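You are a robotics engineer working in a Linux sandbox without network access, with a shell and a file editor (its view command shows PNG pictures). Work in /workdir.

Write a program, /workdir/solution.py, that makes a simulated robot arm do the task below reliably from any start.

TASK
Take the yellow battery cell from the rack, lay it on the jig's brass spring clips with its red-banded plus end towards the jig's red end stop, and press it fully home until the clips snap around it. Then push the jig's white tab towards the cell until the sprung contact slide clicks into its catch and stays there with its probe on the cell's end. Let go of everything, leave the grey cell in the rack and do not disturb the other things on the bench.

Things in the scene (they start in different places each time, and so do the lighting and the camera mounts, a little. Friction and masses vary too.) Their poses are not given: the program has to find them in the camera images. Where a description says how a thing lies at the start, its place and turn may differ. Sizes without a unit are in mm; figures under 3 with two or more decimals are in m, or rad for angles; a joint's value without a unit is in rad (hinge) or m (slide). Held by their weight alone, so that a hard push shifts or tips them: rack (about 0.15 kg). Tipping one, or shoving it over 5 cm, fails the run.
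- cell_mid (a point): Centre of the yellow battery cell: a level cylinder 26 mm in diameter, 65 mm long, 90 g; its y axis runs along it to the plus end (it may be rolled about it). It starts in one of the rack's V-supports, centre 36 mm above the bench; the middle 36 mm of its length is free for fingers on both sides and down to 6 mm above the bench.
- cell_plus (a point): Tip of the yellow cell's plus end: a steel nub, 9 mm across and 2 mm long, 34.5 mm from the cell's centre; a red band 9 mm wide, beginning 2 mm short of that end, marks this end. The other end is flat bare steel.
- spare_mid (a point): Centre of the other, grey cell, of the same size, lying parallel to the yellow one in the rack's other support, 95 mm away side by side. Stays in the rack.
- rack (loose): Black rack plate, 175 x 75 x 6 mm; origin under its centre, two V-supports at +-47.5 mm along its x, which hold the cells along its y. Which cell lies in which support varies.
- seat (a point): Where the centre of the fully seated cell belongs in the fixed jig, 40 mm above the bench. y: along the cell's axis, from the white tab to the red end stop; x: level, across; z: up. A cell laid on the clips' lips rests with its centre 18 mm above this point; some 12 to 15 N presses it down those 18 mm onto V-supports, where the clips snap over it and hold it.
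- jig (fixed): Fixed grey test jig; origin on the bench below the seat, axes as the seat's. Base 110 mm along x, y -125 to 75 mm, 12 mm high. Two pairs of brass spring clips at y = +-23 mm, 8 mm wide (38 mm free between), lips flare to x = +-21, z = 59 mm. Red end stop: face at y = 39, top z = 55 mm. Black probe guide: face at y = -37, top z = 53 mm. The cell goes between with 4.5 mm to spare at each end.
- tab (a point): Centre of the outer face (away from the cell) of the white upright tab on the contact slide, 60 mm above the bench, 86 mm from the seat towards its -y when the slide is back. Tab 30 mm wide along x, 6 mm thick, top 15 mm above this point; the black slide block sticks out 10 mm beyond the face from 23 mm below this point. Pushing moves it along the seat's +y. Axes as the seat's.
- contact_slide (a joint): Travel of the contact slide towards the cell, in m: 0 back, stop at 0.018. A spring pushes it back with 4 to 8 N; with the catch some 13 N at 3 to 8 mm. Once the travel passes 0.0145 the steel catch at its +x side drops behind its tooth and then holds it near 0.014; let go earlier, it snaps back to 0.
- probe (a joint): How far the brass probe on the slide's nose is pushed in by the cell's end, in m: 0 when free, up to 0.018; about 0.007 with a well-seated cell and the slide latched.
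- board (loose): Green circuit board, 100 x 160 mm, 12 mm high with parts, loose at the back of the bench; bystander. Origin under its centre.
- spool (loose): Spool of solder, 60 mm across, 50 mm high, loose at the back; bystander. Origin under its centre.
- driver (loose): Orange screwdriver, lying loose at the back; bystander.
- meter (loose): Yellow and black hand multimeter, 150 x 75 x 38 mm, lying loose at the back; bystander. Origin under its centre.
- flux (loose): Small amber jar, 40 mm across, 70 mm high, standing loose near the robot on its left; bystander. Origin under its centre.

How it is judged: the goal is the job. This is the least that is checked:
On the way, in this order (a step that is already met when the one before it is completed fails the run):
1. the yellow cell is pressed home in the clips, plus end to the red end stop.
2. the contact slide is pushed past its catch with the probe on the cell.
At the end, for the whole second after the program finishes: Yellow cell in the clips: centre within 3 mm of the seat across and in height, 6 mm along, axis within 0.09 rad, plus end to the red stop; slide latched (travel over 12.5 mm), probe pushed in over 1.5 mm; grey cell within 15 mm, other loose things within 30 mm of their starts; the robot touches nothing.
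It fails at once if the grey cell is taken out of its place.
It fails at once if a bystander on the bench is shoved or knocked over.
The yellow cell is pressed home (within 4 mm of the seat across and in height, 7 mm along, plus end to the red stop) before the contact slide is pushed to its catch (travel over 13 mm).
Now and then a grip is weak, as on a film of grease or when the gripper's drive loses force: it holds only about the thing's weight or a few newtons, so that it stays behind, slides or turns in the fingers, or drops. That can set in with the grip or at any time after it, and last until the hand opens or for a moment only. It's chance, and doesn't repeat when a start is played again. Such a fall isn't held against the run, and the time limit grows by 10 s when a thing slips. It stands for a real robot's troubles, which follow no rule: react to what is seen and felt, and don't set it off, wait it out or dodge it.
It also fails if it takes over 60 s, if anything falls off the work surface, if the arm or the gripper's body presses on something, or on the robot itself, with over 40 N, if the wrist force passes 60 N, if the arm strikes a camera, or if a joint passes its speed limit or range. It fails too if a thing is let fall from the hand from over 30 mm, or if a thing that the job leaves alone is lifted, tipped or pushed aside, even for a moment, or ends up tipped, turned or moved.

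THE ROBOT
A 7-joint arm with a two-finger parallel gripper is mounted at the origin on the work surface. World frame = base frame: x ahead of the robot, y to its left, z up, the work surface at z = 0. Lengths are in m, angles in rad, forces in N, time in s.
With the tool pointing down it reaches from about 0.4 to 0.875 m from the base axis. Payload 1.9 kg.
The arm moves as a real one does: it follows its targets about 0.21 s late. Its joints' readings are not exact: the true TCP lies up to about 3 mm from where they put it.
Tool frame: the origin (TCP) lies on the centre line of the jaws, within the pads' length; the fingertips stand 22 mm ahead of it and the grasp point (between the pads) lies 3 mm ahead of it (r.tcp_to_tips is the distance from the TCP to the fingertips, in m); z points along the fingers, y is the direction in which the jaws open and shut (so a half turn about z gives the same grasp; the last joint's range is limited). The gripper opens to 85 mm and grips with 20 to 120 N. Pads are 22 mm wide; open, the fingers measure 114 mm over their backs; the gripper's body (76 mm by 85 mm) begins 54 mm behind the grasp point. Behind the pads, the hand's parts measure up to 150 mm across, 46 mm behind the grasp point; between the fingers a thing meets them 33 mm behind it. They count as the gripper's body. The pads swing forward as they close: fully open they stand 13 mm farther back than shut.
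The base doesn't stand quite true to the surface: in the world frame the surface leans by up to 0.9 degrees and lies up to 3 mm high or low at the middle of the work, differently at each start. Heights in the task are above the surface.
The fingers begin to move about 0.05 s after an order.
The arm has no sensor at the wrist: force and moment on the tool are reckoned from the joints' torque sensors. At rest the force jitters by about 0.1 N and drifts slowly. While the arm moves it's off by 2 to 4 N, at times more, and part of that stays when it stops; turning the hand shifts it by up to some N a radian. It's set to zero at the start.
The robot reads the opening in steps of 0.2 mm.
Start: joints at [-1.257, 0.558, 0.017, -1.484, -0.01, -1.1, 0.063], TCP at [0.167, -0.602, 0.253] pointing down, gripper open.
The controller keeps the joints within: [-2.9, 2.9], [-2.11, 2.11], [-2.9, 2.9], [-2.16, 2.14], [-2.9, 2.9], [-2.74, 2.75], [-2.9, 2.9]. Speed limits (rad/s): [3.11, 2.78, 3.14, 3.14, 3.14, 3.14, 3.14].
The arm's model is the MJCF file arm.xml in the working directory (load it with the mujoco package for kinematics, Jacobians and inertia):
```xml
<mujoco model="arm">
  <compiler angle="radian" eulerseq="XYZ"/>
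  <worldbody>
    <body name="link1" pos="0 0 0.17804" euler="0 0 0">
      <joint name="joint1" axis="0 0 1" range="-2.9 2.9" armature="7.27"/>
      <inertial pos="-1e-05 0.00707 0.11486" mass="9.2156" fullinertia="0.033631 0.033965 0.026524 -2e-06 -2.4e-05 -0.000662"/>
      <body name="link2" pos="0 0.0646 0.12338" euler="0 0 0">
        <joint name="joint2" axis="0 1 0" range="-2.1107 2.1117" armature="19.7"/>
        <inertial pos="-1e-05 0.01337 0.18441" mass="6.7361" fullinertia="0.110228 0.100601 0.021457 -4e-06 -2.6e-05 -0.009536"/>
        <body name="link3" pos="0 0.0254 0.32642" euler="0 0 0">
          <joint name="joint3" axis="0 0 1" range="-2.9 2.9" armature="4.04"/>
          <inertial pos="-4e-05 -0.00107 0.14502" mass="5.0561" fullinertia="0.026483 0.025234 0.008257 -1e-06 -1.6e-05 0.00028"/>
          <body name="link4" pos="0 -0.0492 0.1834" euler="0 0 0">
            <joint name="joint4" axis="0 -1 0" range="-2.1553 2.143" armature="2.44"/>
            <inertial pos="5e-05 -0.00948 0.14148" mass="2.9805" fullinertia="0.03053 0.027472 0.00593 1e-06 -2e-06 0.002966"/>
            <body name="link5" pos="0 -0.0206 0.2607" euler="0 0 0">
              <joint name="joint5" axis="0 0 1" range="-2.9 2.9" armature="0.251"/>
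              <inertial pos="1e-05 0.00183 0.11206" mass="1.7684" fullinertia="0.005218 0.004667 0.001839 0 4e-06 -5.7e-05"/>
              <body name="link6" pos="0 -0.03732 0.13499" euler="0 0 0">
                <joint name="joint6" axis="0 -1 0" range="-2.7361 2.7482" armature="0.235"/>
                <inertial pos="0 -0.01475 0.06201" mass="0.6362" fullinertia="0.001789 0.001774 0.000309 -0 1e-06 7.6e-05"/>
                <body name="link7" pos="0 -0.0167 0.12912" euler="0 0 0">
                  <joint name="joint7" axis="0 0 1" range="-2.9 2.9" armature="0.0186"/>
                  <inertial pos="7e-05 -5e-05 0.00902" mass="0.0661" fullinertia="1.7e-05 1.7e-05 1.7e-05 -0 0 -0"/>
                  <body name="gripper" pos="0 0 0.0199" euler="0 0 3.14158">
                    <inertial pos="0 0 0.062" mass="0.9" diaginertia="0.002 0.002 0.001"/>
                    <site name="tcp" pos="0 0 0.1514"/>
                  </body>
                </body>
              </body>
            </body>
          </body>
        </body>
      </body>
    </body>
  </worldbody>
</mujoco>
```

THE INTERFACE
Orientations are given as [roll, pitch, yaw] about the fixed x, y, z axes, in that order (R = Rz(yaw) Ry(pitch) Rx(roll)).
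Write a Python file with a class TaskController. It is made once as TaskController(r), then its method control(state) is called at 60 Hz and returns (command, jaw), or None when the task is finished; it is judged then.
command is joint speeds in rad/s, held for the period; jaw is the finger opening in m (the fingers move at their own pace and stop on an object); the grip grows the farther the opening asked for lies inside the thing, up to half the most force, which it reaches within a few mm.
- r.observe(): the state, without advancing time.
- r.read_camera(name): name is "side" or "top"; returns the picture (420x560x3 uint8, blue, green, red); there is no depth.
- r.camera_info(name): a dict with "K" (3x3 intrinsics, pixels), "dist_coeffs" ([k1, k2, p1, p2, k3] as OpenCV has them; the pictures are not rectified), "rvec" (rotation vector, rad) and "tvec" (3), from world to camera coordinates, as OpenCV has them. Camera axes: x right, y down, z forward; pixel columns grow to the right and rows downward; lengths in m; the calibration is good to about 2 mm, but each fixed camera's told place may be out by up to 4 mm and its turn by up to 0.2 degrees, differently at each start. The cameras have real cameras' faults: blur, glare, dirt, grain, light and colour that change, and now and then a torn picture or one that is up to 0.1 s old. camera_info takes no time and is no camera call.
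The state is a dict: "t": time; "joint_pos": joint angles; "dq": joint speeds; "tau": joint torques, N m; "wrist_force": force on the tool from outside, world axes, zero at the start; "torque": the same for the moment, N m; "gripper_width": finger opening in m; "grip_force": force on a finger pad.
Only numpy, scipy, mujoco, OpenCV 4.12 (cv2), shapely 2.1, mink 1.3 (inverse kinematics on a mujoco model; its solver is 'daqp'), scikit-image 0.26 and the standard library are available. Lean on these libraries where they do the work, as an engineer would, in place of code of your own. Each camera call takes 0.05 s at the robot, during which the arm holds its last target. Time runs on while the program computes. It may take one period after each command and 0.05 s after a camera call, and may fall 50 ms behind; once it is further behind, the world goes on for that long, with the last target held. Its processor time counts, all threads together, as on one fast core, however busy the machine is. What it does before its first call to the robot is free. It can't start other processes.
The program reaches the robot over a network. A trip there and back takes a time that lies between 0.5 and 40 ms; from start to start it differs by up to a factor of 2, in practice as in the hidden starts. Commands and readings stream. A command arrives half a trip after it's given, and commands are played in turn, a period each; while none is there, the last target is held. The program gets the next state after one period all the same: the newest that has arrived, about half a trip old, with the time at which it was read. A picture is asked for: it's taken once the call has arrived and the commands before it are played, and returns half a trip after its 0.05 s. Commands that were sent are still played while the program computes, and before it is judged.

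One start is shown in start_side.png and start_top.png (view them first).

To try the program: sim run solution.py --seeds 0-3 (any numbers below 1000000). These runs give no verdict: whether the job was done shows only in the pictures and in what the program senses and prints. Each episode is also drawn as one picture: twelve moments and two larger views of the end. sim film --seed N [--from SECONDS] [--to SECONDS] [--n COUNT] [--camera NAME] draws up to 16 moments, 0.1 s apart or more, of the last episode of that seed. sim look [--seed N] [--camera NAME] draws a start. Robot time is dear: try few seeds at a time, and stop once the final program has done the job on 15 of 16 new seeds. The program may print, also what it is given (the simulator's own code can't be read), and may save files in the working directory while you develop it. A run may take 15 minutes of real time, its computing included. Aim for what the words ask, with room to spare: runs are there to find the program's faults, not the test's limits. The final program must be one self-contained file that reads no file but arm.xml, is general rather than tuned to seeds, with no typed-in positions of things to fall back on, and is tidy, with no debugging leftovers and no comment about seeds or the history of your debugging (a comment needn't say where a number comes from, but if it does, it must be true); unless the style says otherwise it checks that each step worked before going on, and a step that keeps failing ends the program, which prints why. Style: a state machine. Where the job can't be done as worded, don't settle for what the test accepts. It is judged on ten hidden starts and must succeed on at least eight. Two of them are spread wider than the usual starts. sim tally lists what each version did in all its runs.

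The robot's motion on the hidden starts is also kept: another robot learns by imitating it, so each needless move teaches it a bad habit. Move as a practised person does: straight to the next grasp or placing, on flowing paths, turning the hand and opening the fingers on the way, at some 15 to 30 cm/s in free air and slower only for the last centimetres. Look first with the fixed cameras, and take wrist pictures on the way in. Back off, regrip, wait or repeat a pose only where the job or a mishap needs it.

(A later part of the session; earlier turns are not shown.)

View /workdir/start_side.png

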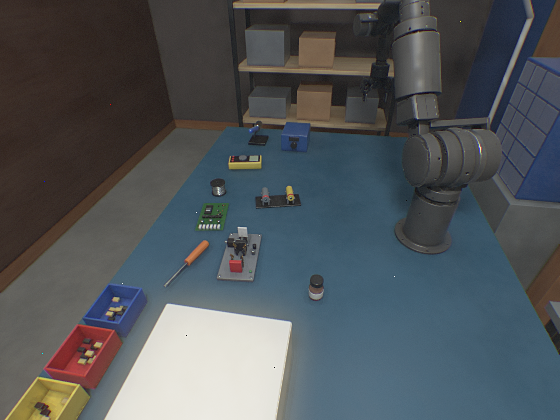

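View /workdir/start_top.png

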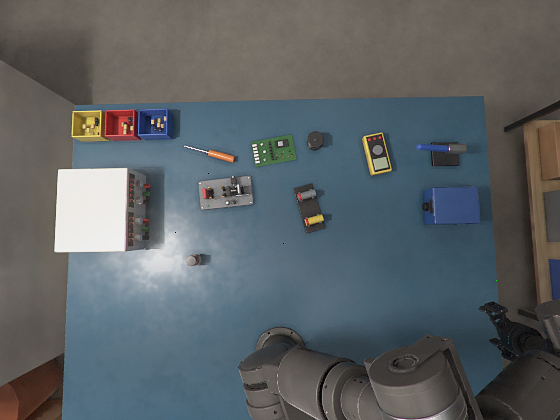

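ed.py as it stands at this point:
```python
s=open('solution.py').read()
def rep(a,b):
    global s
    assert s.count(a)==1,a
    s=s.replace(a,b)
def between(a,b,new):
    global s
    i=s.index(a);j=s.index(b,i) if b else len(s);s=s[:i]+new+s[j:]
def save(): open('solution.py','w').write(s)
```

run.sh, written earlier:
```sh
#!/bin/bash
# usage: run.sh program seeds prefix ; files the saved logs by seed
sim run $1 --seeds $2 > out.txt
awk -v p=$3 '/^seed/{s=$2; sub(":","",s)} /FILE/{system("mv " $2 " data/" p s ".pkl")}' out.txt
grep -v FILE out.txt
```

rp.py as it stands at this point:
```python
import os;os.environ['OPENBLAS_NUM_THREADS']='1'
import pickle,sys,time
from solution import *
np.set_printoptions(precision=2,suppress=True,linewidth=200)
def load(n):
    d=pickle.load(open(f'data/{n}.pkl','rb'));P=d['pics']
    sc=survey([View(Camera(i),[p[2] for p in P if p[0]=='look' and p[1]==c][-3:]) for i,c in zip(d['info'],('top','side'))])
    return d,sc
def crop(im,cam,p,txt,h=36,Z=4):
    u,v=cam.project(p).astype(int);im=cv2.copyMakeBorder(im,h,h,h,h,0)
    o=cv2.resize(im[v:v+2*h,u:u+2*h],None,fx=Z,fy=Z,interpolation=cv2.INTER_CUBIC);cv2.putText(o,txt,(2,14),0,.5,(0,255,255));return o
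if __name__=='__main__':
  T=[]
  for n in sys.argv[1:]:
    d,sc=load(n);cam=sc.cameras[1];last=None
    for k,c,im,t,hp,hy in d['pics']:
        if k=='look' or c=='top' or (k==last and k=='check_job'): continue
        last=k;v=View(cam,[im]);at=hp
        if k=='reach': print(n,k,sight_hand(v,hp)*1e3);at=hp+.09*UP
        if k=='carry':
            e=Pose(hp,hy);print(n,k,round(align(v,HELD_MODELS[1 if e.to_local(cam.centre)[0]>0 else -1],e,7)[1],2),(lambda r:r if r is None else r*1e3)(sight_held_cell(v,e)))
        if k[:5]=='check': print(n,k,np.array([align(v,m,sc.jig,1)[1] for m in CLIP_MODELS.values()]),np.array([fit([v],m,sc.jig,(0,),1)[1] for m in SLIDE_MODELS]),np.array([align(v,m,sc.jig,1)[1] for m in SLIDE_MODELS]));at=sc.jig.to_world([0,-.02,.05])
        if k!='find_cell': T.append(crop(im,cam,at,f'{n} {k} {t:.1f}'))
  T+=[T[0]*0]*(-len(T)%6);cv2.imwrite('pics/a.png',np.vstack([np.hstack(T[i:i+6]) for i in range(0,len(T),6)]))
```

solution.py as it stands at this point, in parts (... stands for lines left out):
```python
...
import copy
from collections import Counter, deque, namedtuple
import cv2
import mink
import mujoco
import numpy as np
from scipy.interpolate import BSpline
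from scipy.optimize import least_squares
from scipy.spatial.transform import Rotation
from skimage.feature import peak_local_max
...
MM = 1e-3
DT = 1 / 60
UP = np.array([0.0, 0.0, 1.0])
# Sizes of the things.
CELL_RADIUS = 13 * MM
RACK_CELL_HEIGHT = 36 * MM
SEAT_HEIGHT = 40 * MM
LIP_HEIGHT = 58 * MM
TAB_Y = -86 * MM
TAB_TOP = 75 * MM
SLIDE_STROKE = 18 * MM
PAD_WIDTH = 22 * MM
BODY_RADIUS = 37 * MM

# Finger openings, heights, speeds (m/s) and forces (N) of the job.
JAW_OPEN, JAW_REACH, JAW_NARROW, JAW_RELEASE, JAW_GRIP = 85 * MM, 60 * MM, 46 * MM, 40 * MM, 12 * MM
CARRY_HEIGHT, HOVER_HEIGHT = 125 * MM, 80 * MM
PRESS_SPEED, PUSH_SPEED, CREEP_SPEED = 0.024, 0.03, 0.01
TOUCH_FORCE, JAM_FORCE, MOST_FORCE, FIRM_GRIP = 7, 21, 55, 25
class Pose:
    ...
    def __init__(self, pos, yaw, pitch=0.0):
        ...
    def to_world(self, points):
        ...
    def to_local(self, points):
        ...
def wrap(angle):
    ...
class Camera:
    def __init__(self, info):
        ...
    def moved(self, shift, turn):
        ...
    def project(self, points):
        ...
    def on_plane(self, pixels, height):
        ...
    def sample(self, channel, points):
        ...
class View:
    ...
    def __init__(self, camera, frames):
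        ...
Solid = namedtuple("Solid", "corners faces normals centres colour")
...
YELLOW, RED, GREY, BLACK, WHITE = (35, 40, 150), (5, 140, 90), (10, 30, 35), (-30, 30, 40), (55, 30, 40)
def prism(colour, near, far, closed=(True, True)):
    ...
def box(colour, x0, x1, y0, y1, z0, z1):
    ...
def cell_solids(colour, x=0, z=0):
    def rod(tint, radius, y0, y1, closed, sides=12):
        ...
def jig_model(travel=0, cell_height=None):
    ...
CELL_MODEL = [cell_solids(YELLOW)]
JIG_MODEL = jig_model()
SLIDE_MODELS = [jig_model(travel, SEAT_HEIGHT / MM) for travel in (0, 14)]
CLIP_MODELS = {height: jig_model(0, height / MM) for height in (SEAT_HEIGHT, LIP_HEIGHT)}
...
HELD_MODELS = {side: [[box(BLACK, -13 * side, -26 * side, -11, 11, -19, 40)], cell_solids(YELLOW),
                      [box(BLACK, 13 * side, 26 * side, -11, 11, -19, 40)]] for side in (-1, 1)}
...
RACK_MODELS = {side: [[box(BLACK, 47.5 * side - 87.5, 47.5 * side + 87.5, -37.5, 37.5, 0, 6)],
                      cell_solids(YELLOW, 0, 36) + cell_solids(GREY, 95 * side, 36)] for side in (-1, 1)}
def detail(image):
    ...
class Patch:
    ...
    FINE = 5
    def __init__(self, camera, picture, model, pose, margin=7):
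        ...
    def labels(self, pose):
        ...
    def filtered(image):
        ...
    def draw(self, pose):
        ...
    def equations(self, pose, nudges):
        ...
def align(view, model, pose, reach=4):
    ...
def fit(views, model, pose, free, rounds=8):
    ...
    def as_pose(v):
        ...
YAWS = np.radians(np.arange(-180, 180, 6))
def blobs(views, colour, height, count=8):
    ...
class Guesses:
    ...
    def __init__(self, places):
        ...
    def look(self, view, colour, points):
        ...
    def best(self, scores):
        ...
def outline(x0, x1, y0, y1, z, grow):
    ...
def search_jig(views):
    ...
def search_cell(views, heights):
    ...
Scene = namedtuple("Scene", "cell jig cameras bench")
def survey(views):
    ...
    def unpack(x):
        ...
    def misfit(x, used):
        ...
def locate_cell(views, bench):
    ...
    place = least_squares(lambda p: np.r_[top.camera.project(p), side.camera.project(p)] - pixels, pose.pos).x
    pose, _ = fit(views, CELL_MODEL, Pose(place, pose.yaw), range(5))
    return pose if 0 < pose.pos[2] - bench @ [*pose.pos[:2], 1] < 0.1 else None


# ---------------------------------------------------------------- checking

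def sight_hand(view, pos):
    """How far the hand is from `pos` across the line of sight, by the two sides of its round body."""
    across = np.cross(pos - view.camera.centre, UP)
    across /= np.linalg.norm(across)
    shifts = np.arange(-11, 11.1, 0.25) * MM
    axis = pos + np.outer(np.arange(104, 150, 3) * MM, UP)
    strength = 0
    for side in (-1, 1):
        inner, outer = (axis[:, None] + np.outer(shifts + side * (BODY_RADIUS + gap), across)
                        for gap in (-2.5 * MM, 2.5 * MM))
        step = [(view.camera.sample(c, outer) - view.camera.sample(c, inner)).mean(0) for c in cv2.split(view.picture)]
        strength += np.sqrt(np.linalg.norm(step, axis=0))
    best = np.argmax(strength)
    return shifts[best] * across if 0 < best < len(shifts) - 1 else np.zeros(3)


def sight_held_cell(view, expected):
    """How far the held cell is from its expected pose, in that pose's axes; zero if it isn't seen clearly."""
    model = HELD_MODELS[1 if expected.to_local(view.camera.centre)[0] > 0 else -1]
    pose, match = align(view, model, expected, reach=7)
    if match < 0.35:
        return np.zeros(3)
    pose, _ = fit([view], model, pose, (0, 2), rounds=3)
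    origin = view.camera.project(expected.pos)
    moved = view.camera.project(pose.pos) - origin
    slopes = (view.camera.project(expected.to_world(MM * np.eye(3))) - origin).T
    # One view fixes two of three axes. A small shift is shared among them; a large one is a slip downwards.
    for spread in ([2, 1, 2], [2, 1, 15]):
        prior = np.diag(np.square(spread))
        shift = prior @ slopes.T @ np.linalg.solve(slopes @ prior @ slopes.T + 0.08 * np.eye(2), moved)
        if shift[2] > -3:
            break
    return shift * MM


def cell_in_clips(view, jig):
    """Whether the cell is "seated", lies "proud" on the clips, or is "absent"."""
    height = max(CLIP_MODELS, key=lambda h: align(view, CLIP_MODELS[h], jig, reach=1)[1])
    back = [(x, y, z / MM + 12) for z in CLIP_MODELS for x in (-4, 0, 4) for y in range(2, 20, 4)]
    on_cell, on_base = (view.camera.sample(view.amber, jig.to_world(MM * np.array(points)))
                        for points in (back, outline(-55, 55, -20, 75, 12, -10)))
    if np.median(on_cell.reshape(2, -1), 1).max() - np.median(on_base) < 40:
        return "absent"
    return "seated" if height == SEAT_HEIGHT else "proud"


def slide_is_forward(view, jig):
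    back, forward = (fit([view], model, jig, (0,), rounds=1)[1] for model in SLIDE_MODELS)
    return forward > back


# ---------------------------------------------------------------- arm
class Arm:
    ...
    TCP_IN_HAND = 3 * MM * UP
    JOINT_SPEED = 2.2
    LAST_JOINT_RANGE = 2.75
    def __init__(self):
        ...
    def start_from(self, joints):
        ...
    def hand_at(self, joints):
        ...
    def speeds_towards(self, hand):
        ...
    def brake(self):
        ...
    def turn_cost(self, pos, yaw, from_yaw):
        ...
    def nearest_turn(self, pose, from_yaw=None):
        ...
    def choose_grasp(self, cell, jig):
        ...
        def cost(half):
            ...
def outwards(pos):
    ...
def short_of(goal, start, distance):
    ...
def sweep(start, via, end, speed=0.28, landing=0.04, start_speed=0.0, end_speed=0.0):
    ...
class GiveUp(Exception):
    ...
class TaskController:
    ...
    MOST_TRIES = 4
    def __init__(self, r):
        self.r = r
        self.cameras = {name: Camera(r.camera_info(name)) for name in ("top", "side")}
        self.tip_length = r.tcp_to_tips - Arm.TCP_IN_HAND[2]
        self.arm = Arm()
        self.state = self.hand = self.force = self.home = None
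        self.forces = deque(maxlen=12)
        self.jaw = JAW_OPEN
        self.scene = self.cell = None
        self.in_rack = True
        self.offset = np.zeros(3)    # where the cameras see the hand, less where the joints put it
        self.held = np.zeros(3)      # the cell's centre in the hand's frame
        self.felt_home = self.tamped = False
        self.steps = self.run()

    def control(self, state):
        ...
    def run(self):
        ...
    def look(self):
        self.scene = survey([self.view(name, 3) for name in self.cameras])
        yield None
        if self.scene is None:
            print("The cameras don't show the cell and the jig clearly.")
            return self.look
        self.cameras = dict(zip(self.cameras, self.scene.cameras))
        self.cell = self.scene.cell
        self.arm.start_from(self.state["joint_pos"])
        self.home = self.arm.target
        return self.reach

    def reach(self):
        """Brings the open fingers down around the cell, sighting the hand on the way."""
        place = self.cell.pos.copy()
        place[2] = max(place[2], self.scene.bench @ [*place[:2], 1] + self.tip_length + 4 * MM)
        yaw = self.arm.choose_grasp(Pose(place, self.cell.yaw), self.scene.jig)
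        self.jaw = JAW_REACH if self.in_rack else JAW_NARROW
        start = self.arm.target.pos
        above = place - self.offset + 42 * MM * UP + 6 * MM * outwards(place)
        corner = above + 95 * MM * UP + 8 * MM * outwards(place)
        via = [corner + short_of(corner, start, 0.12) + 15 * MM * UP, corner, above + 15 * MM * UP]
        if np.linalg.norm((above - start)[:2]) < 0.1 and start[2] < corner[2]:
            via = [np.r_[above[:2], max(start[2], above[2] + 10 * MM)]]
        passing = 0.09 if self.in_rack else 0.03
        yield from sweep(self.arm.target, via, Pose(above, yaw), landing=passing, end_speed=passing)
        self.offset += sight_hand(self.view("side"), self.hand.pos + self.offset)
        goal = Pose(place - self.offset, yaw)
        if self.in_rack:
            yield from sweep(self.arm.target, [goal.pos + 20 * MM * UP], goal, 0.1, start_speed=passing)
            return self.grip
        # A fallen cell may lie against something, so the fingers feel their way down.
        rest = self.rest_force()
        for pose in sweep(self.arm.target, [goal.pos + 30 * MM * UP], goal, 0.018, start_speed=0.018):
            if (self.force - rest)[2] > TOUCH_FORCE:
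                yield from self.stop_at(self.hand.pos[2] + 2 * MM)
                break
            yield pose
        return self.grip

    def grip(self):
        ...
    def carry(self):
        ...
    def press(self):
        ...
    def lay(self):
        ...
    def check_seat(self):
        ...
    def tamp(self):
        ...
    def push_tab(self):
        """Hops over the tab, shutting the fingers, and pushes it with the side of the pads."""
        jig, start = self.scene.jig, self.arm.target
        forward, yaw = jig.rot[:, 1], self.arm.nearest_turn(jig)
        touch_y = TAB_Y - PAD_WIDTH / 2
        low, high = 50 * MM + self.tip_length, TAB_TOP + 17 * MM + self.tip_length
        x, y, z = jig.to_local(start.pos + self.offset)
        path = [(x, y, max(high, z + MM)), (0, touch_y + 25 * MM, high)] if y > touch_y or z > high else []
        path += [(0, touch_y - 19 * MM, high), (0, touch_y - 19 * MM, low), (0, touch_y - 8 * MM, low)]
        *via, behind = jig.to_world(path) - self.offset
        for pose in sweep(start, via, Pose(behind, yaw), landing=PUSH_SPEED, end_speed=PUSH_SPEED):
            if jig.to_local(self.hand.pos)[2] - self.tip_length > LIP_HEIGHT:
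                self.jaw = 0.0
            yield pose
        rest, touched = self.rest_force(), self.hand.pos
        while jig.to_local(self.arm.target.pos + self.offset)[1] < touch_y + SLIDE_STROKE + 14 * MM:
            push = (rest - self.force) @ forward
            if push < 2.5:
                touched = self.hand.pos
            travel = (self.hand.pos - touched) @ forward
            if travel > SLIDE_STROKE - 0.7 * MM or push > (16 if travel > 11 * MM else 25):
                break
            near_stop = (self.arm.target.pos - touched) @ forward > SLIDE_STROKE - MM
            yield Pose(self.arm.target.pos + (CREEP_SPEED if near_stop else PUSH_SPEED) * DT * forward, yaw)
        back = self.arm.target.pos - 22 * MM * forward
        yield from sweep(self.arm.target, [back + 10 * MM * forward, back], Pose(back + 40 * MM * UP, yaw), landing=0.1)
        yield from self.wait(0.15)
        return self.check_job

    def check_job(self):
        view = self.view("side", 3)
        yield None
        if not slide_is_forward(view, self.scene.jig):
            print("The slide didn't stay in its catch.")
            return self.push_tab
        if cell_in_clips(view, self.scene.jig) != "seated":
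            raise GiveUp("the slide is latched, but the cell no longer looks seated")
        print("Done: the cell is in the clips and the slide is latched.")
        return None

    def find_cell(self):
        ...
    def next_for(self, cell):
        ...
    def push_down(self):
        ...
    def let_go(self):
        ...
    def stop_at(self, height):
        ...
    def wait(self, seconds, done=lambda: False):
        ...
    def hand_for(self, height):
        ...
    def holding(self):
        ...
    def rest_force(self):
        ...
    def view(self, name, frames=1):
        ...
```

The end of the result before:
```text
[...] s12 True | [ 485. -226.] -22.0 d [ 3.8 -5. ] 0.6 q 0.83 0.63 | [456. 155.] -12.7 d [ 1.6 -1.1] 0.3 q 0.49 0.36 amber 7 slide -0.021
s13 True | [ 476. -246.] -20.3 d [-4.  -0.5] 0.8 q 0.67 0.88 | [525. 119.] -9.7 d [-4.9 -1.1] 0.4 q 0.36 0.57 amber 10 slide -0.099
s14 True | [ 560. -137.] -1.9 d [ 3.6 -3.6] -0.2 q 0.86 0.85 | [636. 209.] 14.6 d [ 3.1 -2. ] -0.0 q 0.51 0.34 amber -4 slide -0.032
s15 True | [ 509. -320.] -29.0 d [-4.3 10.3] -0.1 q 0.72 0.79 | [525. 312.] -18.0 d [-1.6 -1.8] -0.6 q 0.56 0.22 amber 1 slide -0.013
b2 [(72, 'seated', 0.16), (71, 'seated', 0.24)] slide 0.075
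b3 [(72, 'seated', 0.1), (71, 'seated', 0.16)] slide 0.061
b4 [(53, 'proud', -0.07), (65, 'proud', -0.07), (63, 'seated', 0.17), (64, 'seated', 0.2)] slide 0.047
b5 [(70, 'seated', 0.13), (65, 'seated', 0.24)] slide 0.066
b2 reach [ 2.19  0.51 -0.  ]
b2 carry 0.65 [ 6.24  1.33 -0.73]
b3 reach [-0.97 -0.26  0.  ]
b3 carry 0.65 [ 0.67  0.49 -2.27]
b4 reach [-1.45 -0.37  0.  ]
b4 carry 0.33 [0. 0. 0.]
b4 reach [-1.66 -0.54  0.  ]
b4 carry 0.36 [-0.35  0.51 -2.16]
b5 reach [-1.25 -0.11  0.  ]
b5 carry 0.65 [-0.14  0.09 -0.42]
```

```bash
cd /workdir; python - <<'E'
from ed import *
between("def sight_hand","def sight_held",'''def sight_hand(view, backdrop, pos):
    """How far the hand is from `pos` across the line of sight, by the two sides of its round body.

    `backdrop` is the same camera's picture without the hand. An edge of the hand
    shows both in the picture and in its difference from the backdrop.
    """
    across = np.cross(pos - view.camera.centre, UP)
    across /= np.linalg.norm(across)
    shifts = np.arange(-11, 11.1, 0.25) * MM
    axis = pos + np.outer(np.linspace(98, 150, 20) * MM, UP)

    def steps(picture, side):
        inner, outer = (axis[:, None] + np.outer(shifts + side * (BODY_RADIUS + gap), across)
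                        for gap in (-2.5 * MM, 2.5 * MM))
        rows = np.array([view.camera.sample(c, outer) - view.camera.sample(c, inner) for c in cv2.split(picture)])
        return rows.reshape(3, 4, -1, len(shifts)).mean(2)

    strength = 0
    for side in (-1, 1):
        now, before = steps(view.picture, side), steps(backdrop, side)
        strength += np.sqrt(np.linalg.norm([now, now - before], axis=1).min(0).sum(0))
    best = np.argmax(strength)
    return shifts[best] * across if 0 < best < len(shifts) - 1 else np.zeros(3)


''')
rep('sight_hand(self.view("side"), self.hand','sight_hand(self.view("side"), self.backdrop, self.hand')
rep('''        self.scene = survey([self.view(name, 3) for name in self.cameras])
''','''        top, side = (self.view(name, 3) for name in self.cameras)
        self.scene, self.backdrop = survey([top, side]), side.picture
''')
rep("self.scene = self.cell = None","self.scene = self.backdrop = self.cell = None")
rep("np.median(on_base) < 40","np.median(on_base) < 22")
between("def slide_is_forward","\n\n# -----",'''def slide_evidence(view, jig):
    """Positive if the picture fits the latched slide better than the slide at rest."""
    back, forward = (fit([view], model, jig, (0,), rounds=1)[1] for model in SLIDE_MODELS)
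    return forward - back
''')
rep("        if not slide_is_forward(view, self.scene.jig):","        # After a push that was felt to go all the way, only a clear picture counts against it.\n        if slide_evidence(view, self.scene.jig) < (-0.01 if self.felt_stroke else 0.01):")
rep("self.felt_home = self.tamped = False","self.felt_home = self.felt_stroke = self.tamped = False")
rep("        back = self.arm.target.pos - 22","        self.felt_stroke = (self.hand.pos - touched) @ forward > SLIDE_CATCH\n        back = self.arm.target.pos - 22")
rep("SLIDE_STROKE = 18 * MM","SLIDE_CATCH, SLIDE_STROKE = 14.5 * MM, 18 * MM")
save()
E
sed -i "s/if k=='reach': print(n,k,sight_hand(v,hp)\*1e3)/if k in('reach','carry'): print(n,k,'hand',sight_hand(v,View(cam,[p[2] for p in d['pics'][3:6]]).picture,hp)*1e3)\n        if k=='reach': pass/" rp.py
python rp.py b2 b3 b4 b5 | grep hand; cat solution.py tail.py > dev.py; ./run.sh dev.py 6-15 b | grep -v -e drawn -e printed; sim tally | tail -2
```

```text
b2 reach hand [ 5.6  1.3 -0. ]
b2 carry hand [ 5.45  1.84 -0.  ]
b3 reach hand [-0.72 -0.2   0.  ]
b3 carry hand [ 0.72  0.22 -0.  ]
b4 reach hand [-3.87 -1.    0.  ]
b4 carry hand [-0.48 -0.15  0.  ]
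b4 reach hand [-1.66 -0.54  0.  ]
b4 carry hand [-3.82 -1.18  0.  ]
b5 reach hand [-1.25 -0.11  0.  ]
b5 carry hand [-0.72 -0.21  0.  ]
seed 6: ran (13.2 s, 0.12 s of it while the program computed)
  peaks (forces smoothed over 0.04 s; joint_speed as a share of its limit): {'wrist_N': 14.81, 'joint_speed': 0.24}
        survey [636.2 -84.9  36.3] -6.4 0 | [624.3 114.5  -0.3] -5.0 0
        sight_hand [-2.1 -0.7  0. ]
        sight_held_cell [ 2.   0.3 -0.2]
    Done: the cell is in the clips and the slide is latched.
        reach@0.5(3N) grip@4.2(2N) carry@4.5(11N) press@6.3(19N) check_seat@8.2(1N) push_tab@8.2(17N) check_job@11.7(1N) end@11.9(1N)
        press bottom [-0.8  0.5 42.2] [-6.3 -2.  17.4] held [ 0.   0.4 -1. ]
seed 7: ran (13.18 s, 0.24 s of it while the program computed)
  peaks (forces smoothed over 0.04 s; joint_speed as a share of its limit): {'wrist_N': 13.24, 'joint_speed': 0.31}
        survey [ 498.8 -210.4   34.8] -16.2 0 | [618.6 140.9   1.3] -11.0 0
        sight_hand [-0.5 -0.1  0. ]
        sight_held_cell [ 1.5  0.4 -0.5]
    Done: the cell is in the clips and the slide is latched.
        reach@0.6(3N) grip@3.7(3N) carry@4.0(13N) press@6.3(17N) check_seat@8.2(2N) push_tab@8.2(13N) check_job@11.7(1N) end@11.9(1N)
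        press bottom [-1.  -0.1 44.2] [-5.9 -0.  15.4] held [ 0.   0.5 -2. ]
seed 8: ran (14.1 s, 0.12 s of it while the program computed)
  peaks (forces smoothed over 0.04 s; joint_speed as a share of its limit): {'wrist_N': 20.18, 'joint_speed': 0.19}
        survey [ 604.9 -154.    36.6] 15.7 0 | [398.1 345.2  -0.1] 11.4 0
        sight_hand [-3.9 -1.1  0. ]
        sight_held_cell [ 3.8  0.1 -0.5]
    Done: the cell is in the clips and the slide is latched.
        reach@0.4(2N) grip@3.9(6N) carry@4.3(12N) press@7.2(24N) check_seat@9.0(2N) push_tab@9.1(21N) check_job@12.6(2N) end@12.8(2N)
        press bottom [-0.2  0.2 42.2] [-5.1  2.1 23.7] held [ 0.   0.3 -1.4]
seed 9: ran (12.96 s, 0.12 s of it while the program computed)
  peaks (forces smoothed over 0.04 s; joint_speed as a share of its limit): {'wrist_N': 16.36, 'joint_speed': 0.29}
        survey [ 533.3 -271.8   36.3] -13.6 0 | [678.8  55.6  -3.2] 11.2 0
        sight_hand [ 3.   0.5 -0. ]
        sight_held_cell [-0.2  0.1 -0.4]
    Done: the cell is in the clips and the slide is latched.
        reach@0.5(3N) grip@3.5(2N) carry@3.8(11N) press@6.1(14N) check_seat@8.0(1N) push_tab@8.1(18N) check_job@11.5(1N) end@11.7(2N)
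        press bottom [ 0.4  0.6 43.3] [-6.1  0.5 12.5] held [-0.  -0.5 -2. ]
seed 10: ran (13.09 s, 0.18 s of it while the program computed)
  peaks (forces smoothed over 0.04 s; joint_speed as a share of its limit): {'wrist_N': 22.26, 'joint_speed': 0.28}
        survey [ 503.  -338.8   35.2] -10.1 0 | [546.9 165.   -0.6] -14.2 0
        sight_hand [-2.5 -0.3  0. ]
        sight_held_cell [2.6 0.4 0.1]
    Done: the cell is in the clips and the slide is latched.
        reach@0.5(3N) grip@3.3(5N) carry@3.6(8N) press@6.4(29N) check_seat@8.2(2N) push_tab@8.2(16N) check_job@11.6(1N) end@11.8(1N)
        press bottom [-0.1 -0.6 42.9] [-7.4  0.3 28.4] held [ 0.   0.6 -0.8]
seed 11: ran (13.57 s, 0.16 s of it while the program computed)
  peaks (forces smoothed over 0.04 s; joint_speed as a share of its limit): {'wrist_N': 14.89, 'joint_speed': 0.34}
        survey [ 448.8 -227.7   36.7] -15.6 0 | [411.5 266.2  -1.4] -18.9 0
        sight_hand [-0.7 -0.1  0. ]
        sight_held_cell [ 1.5 -0.2  1.1]
    Done: the cell is in the clips and the slide is latched.
        reach@0.5(3N) grip@3.4(6N) carry@3.8(13N) press@6.5(18N) check_seat@8.4(2N) push_tab@8.5(18N) check_job@12.1(1N) end@12.3(1N)
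        press bottom [ 0.2  1.7 41.1] [ 9.9 -5.1 14.4] held [ 0.  -0.  -0.4]
seed 12: ran (13.29 s, 0.17 s of it while the program computed)
  peaks (forces smoothed over 0.04 s; joint_speed as a share of its limit): {'wrist_N': 23.06, 'joint_speed': 0.34}
        survey [ 485.9 -225.9   37.3] -21.8 0 | [456.5 154.7  -0.8] -12.6 0
        sight_hand [ 1.2  0.2 -0. ]
        sight_held_cell [ 0.   0.  -0.1]
    Done: the cell is in the clips and the slide is latched.
        reach@0.5(4N) grip@3.5(7N) carry@3.8(13N) press@6.2(20N) check_seat@8.3(2N) push_tab@8.3(24N) check_job@11.8(2N) end@12.0(1N)
        press bottom [-1.1  1.7 40.8] [-6.   2.3 18.9] held [ 0.  -0.1 -1.7]
seed 13: ran (13.06 s, 0.1 s of it while the program computed)
  peaks (forces smoothed over 0.04 s; joint_speed as a share of its limit): {'wrist_N': 15.08, 'joint_speed': 0.34}
        survey [ 473.4 -246.3   35.9] -20.0 0 | [522.1 117.8   0.2] -9.6 0
        sight_hand [-0.7 -0.1  0. ]
        sight_held_cell [ 1.3  0.2 -0.2]
    Done: the cell is in the clips and the slide is latched.
        reach@0.4(5N) grip@3.4(3N) carry@3.7(7N) press@6.0(19N) check_seat@7.9(3N) push_tab@8.0(16N) check_job@11.6(2N) end@11.8(1N)
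        press bottom [ 0.2  0.9 42.3] [-3.2  1.4 18.2] held [ 0.   0.3 -1.7]
seed 14: ran (13.57 s, 0.14 s of it while the program computed)
  peaks (forces smoothed over 0.04 s; joint_speed as a share of its limit): {'wrist_N': 17.15, 'joint_speed': 0.23}
        survey [ 561.1 -137.1   36.6] -2.0 0 | [637.5 208.7   0. ] 14.6 0
        sight_hand [-1.7 -0.5  0. ]
        sight_held_cell [ 1.5 -0.   0.4]
    Done: the cell is in the clips and the slide is latched.
        reach@0.5(2N) grip@3.9(6N) carry@4.2(14N) press@6.5(17N) check_seat@8.6(2N) push_tab@8.7(17N) check_job@12.1(1N) end@12.3(1N)
        press bottom [ 0.1  0.1 40.8] [-5.9  2.1 15.6] held [ 0.   0.2 -1.2]
seed 15: ran (13.42 s, 0.14 s of it while the program computed)
  peaks (forces smoothed over 0.04 s; joint_speed as a share of its limit): {'wrist_N': 19.54, 'joint_speed': 0.38}
        survey [ 507.6 -321.1   31.8] -29.1 0 | [524.4 310.7   3.6] -18.2 0
        sight_hand [-3.  -0.5  0. ]
        sight_held_cell [0. 0. 0.]
    Done: the cell is in the clips and the slide is latched.
        reach@0.5(3N) grip@3.3(7N) carry@3.6(12N) press@6.9(22N) check_seat@8.5(2N) push_tab@8.6(22N) check_job@11.9(1N) end@12.1(1N)
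        press bottom [-1.9  0.8 46.7] [-9.4  1.4 20.4] held [ 0.   0.1 -1.7]
10 run
version 5, dev.py: 10 runs, on seeds 6-15; peak wrist force 23 N, highest fall 0 mm, largest shift of a thing to be left alone 3 mm
The program as it stands hasn't run.
```

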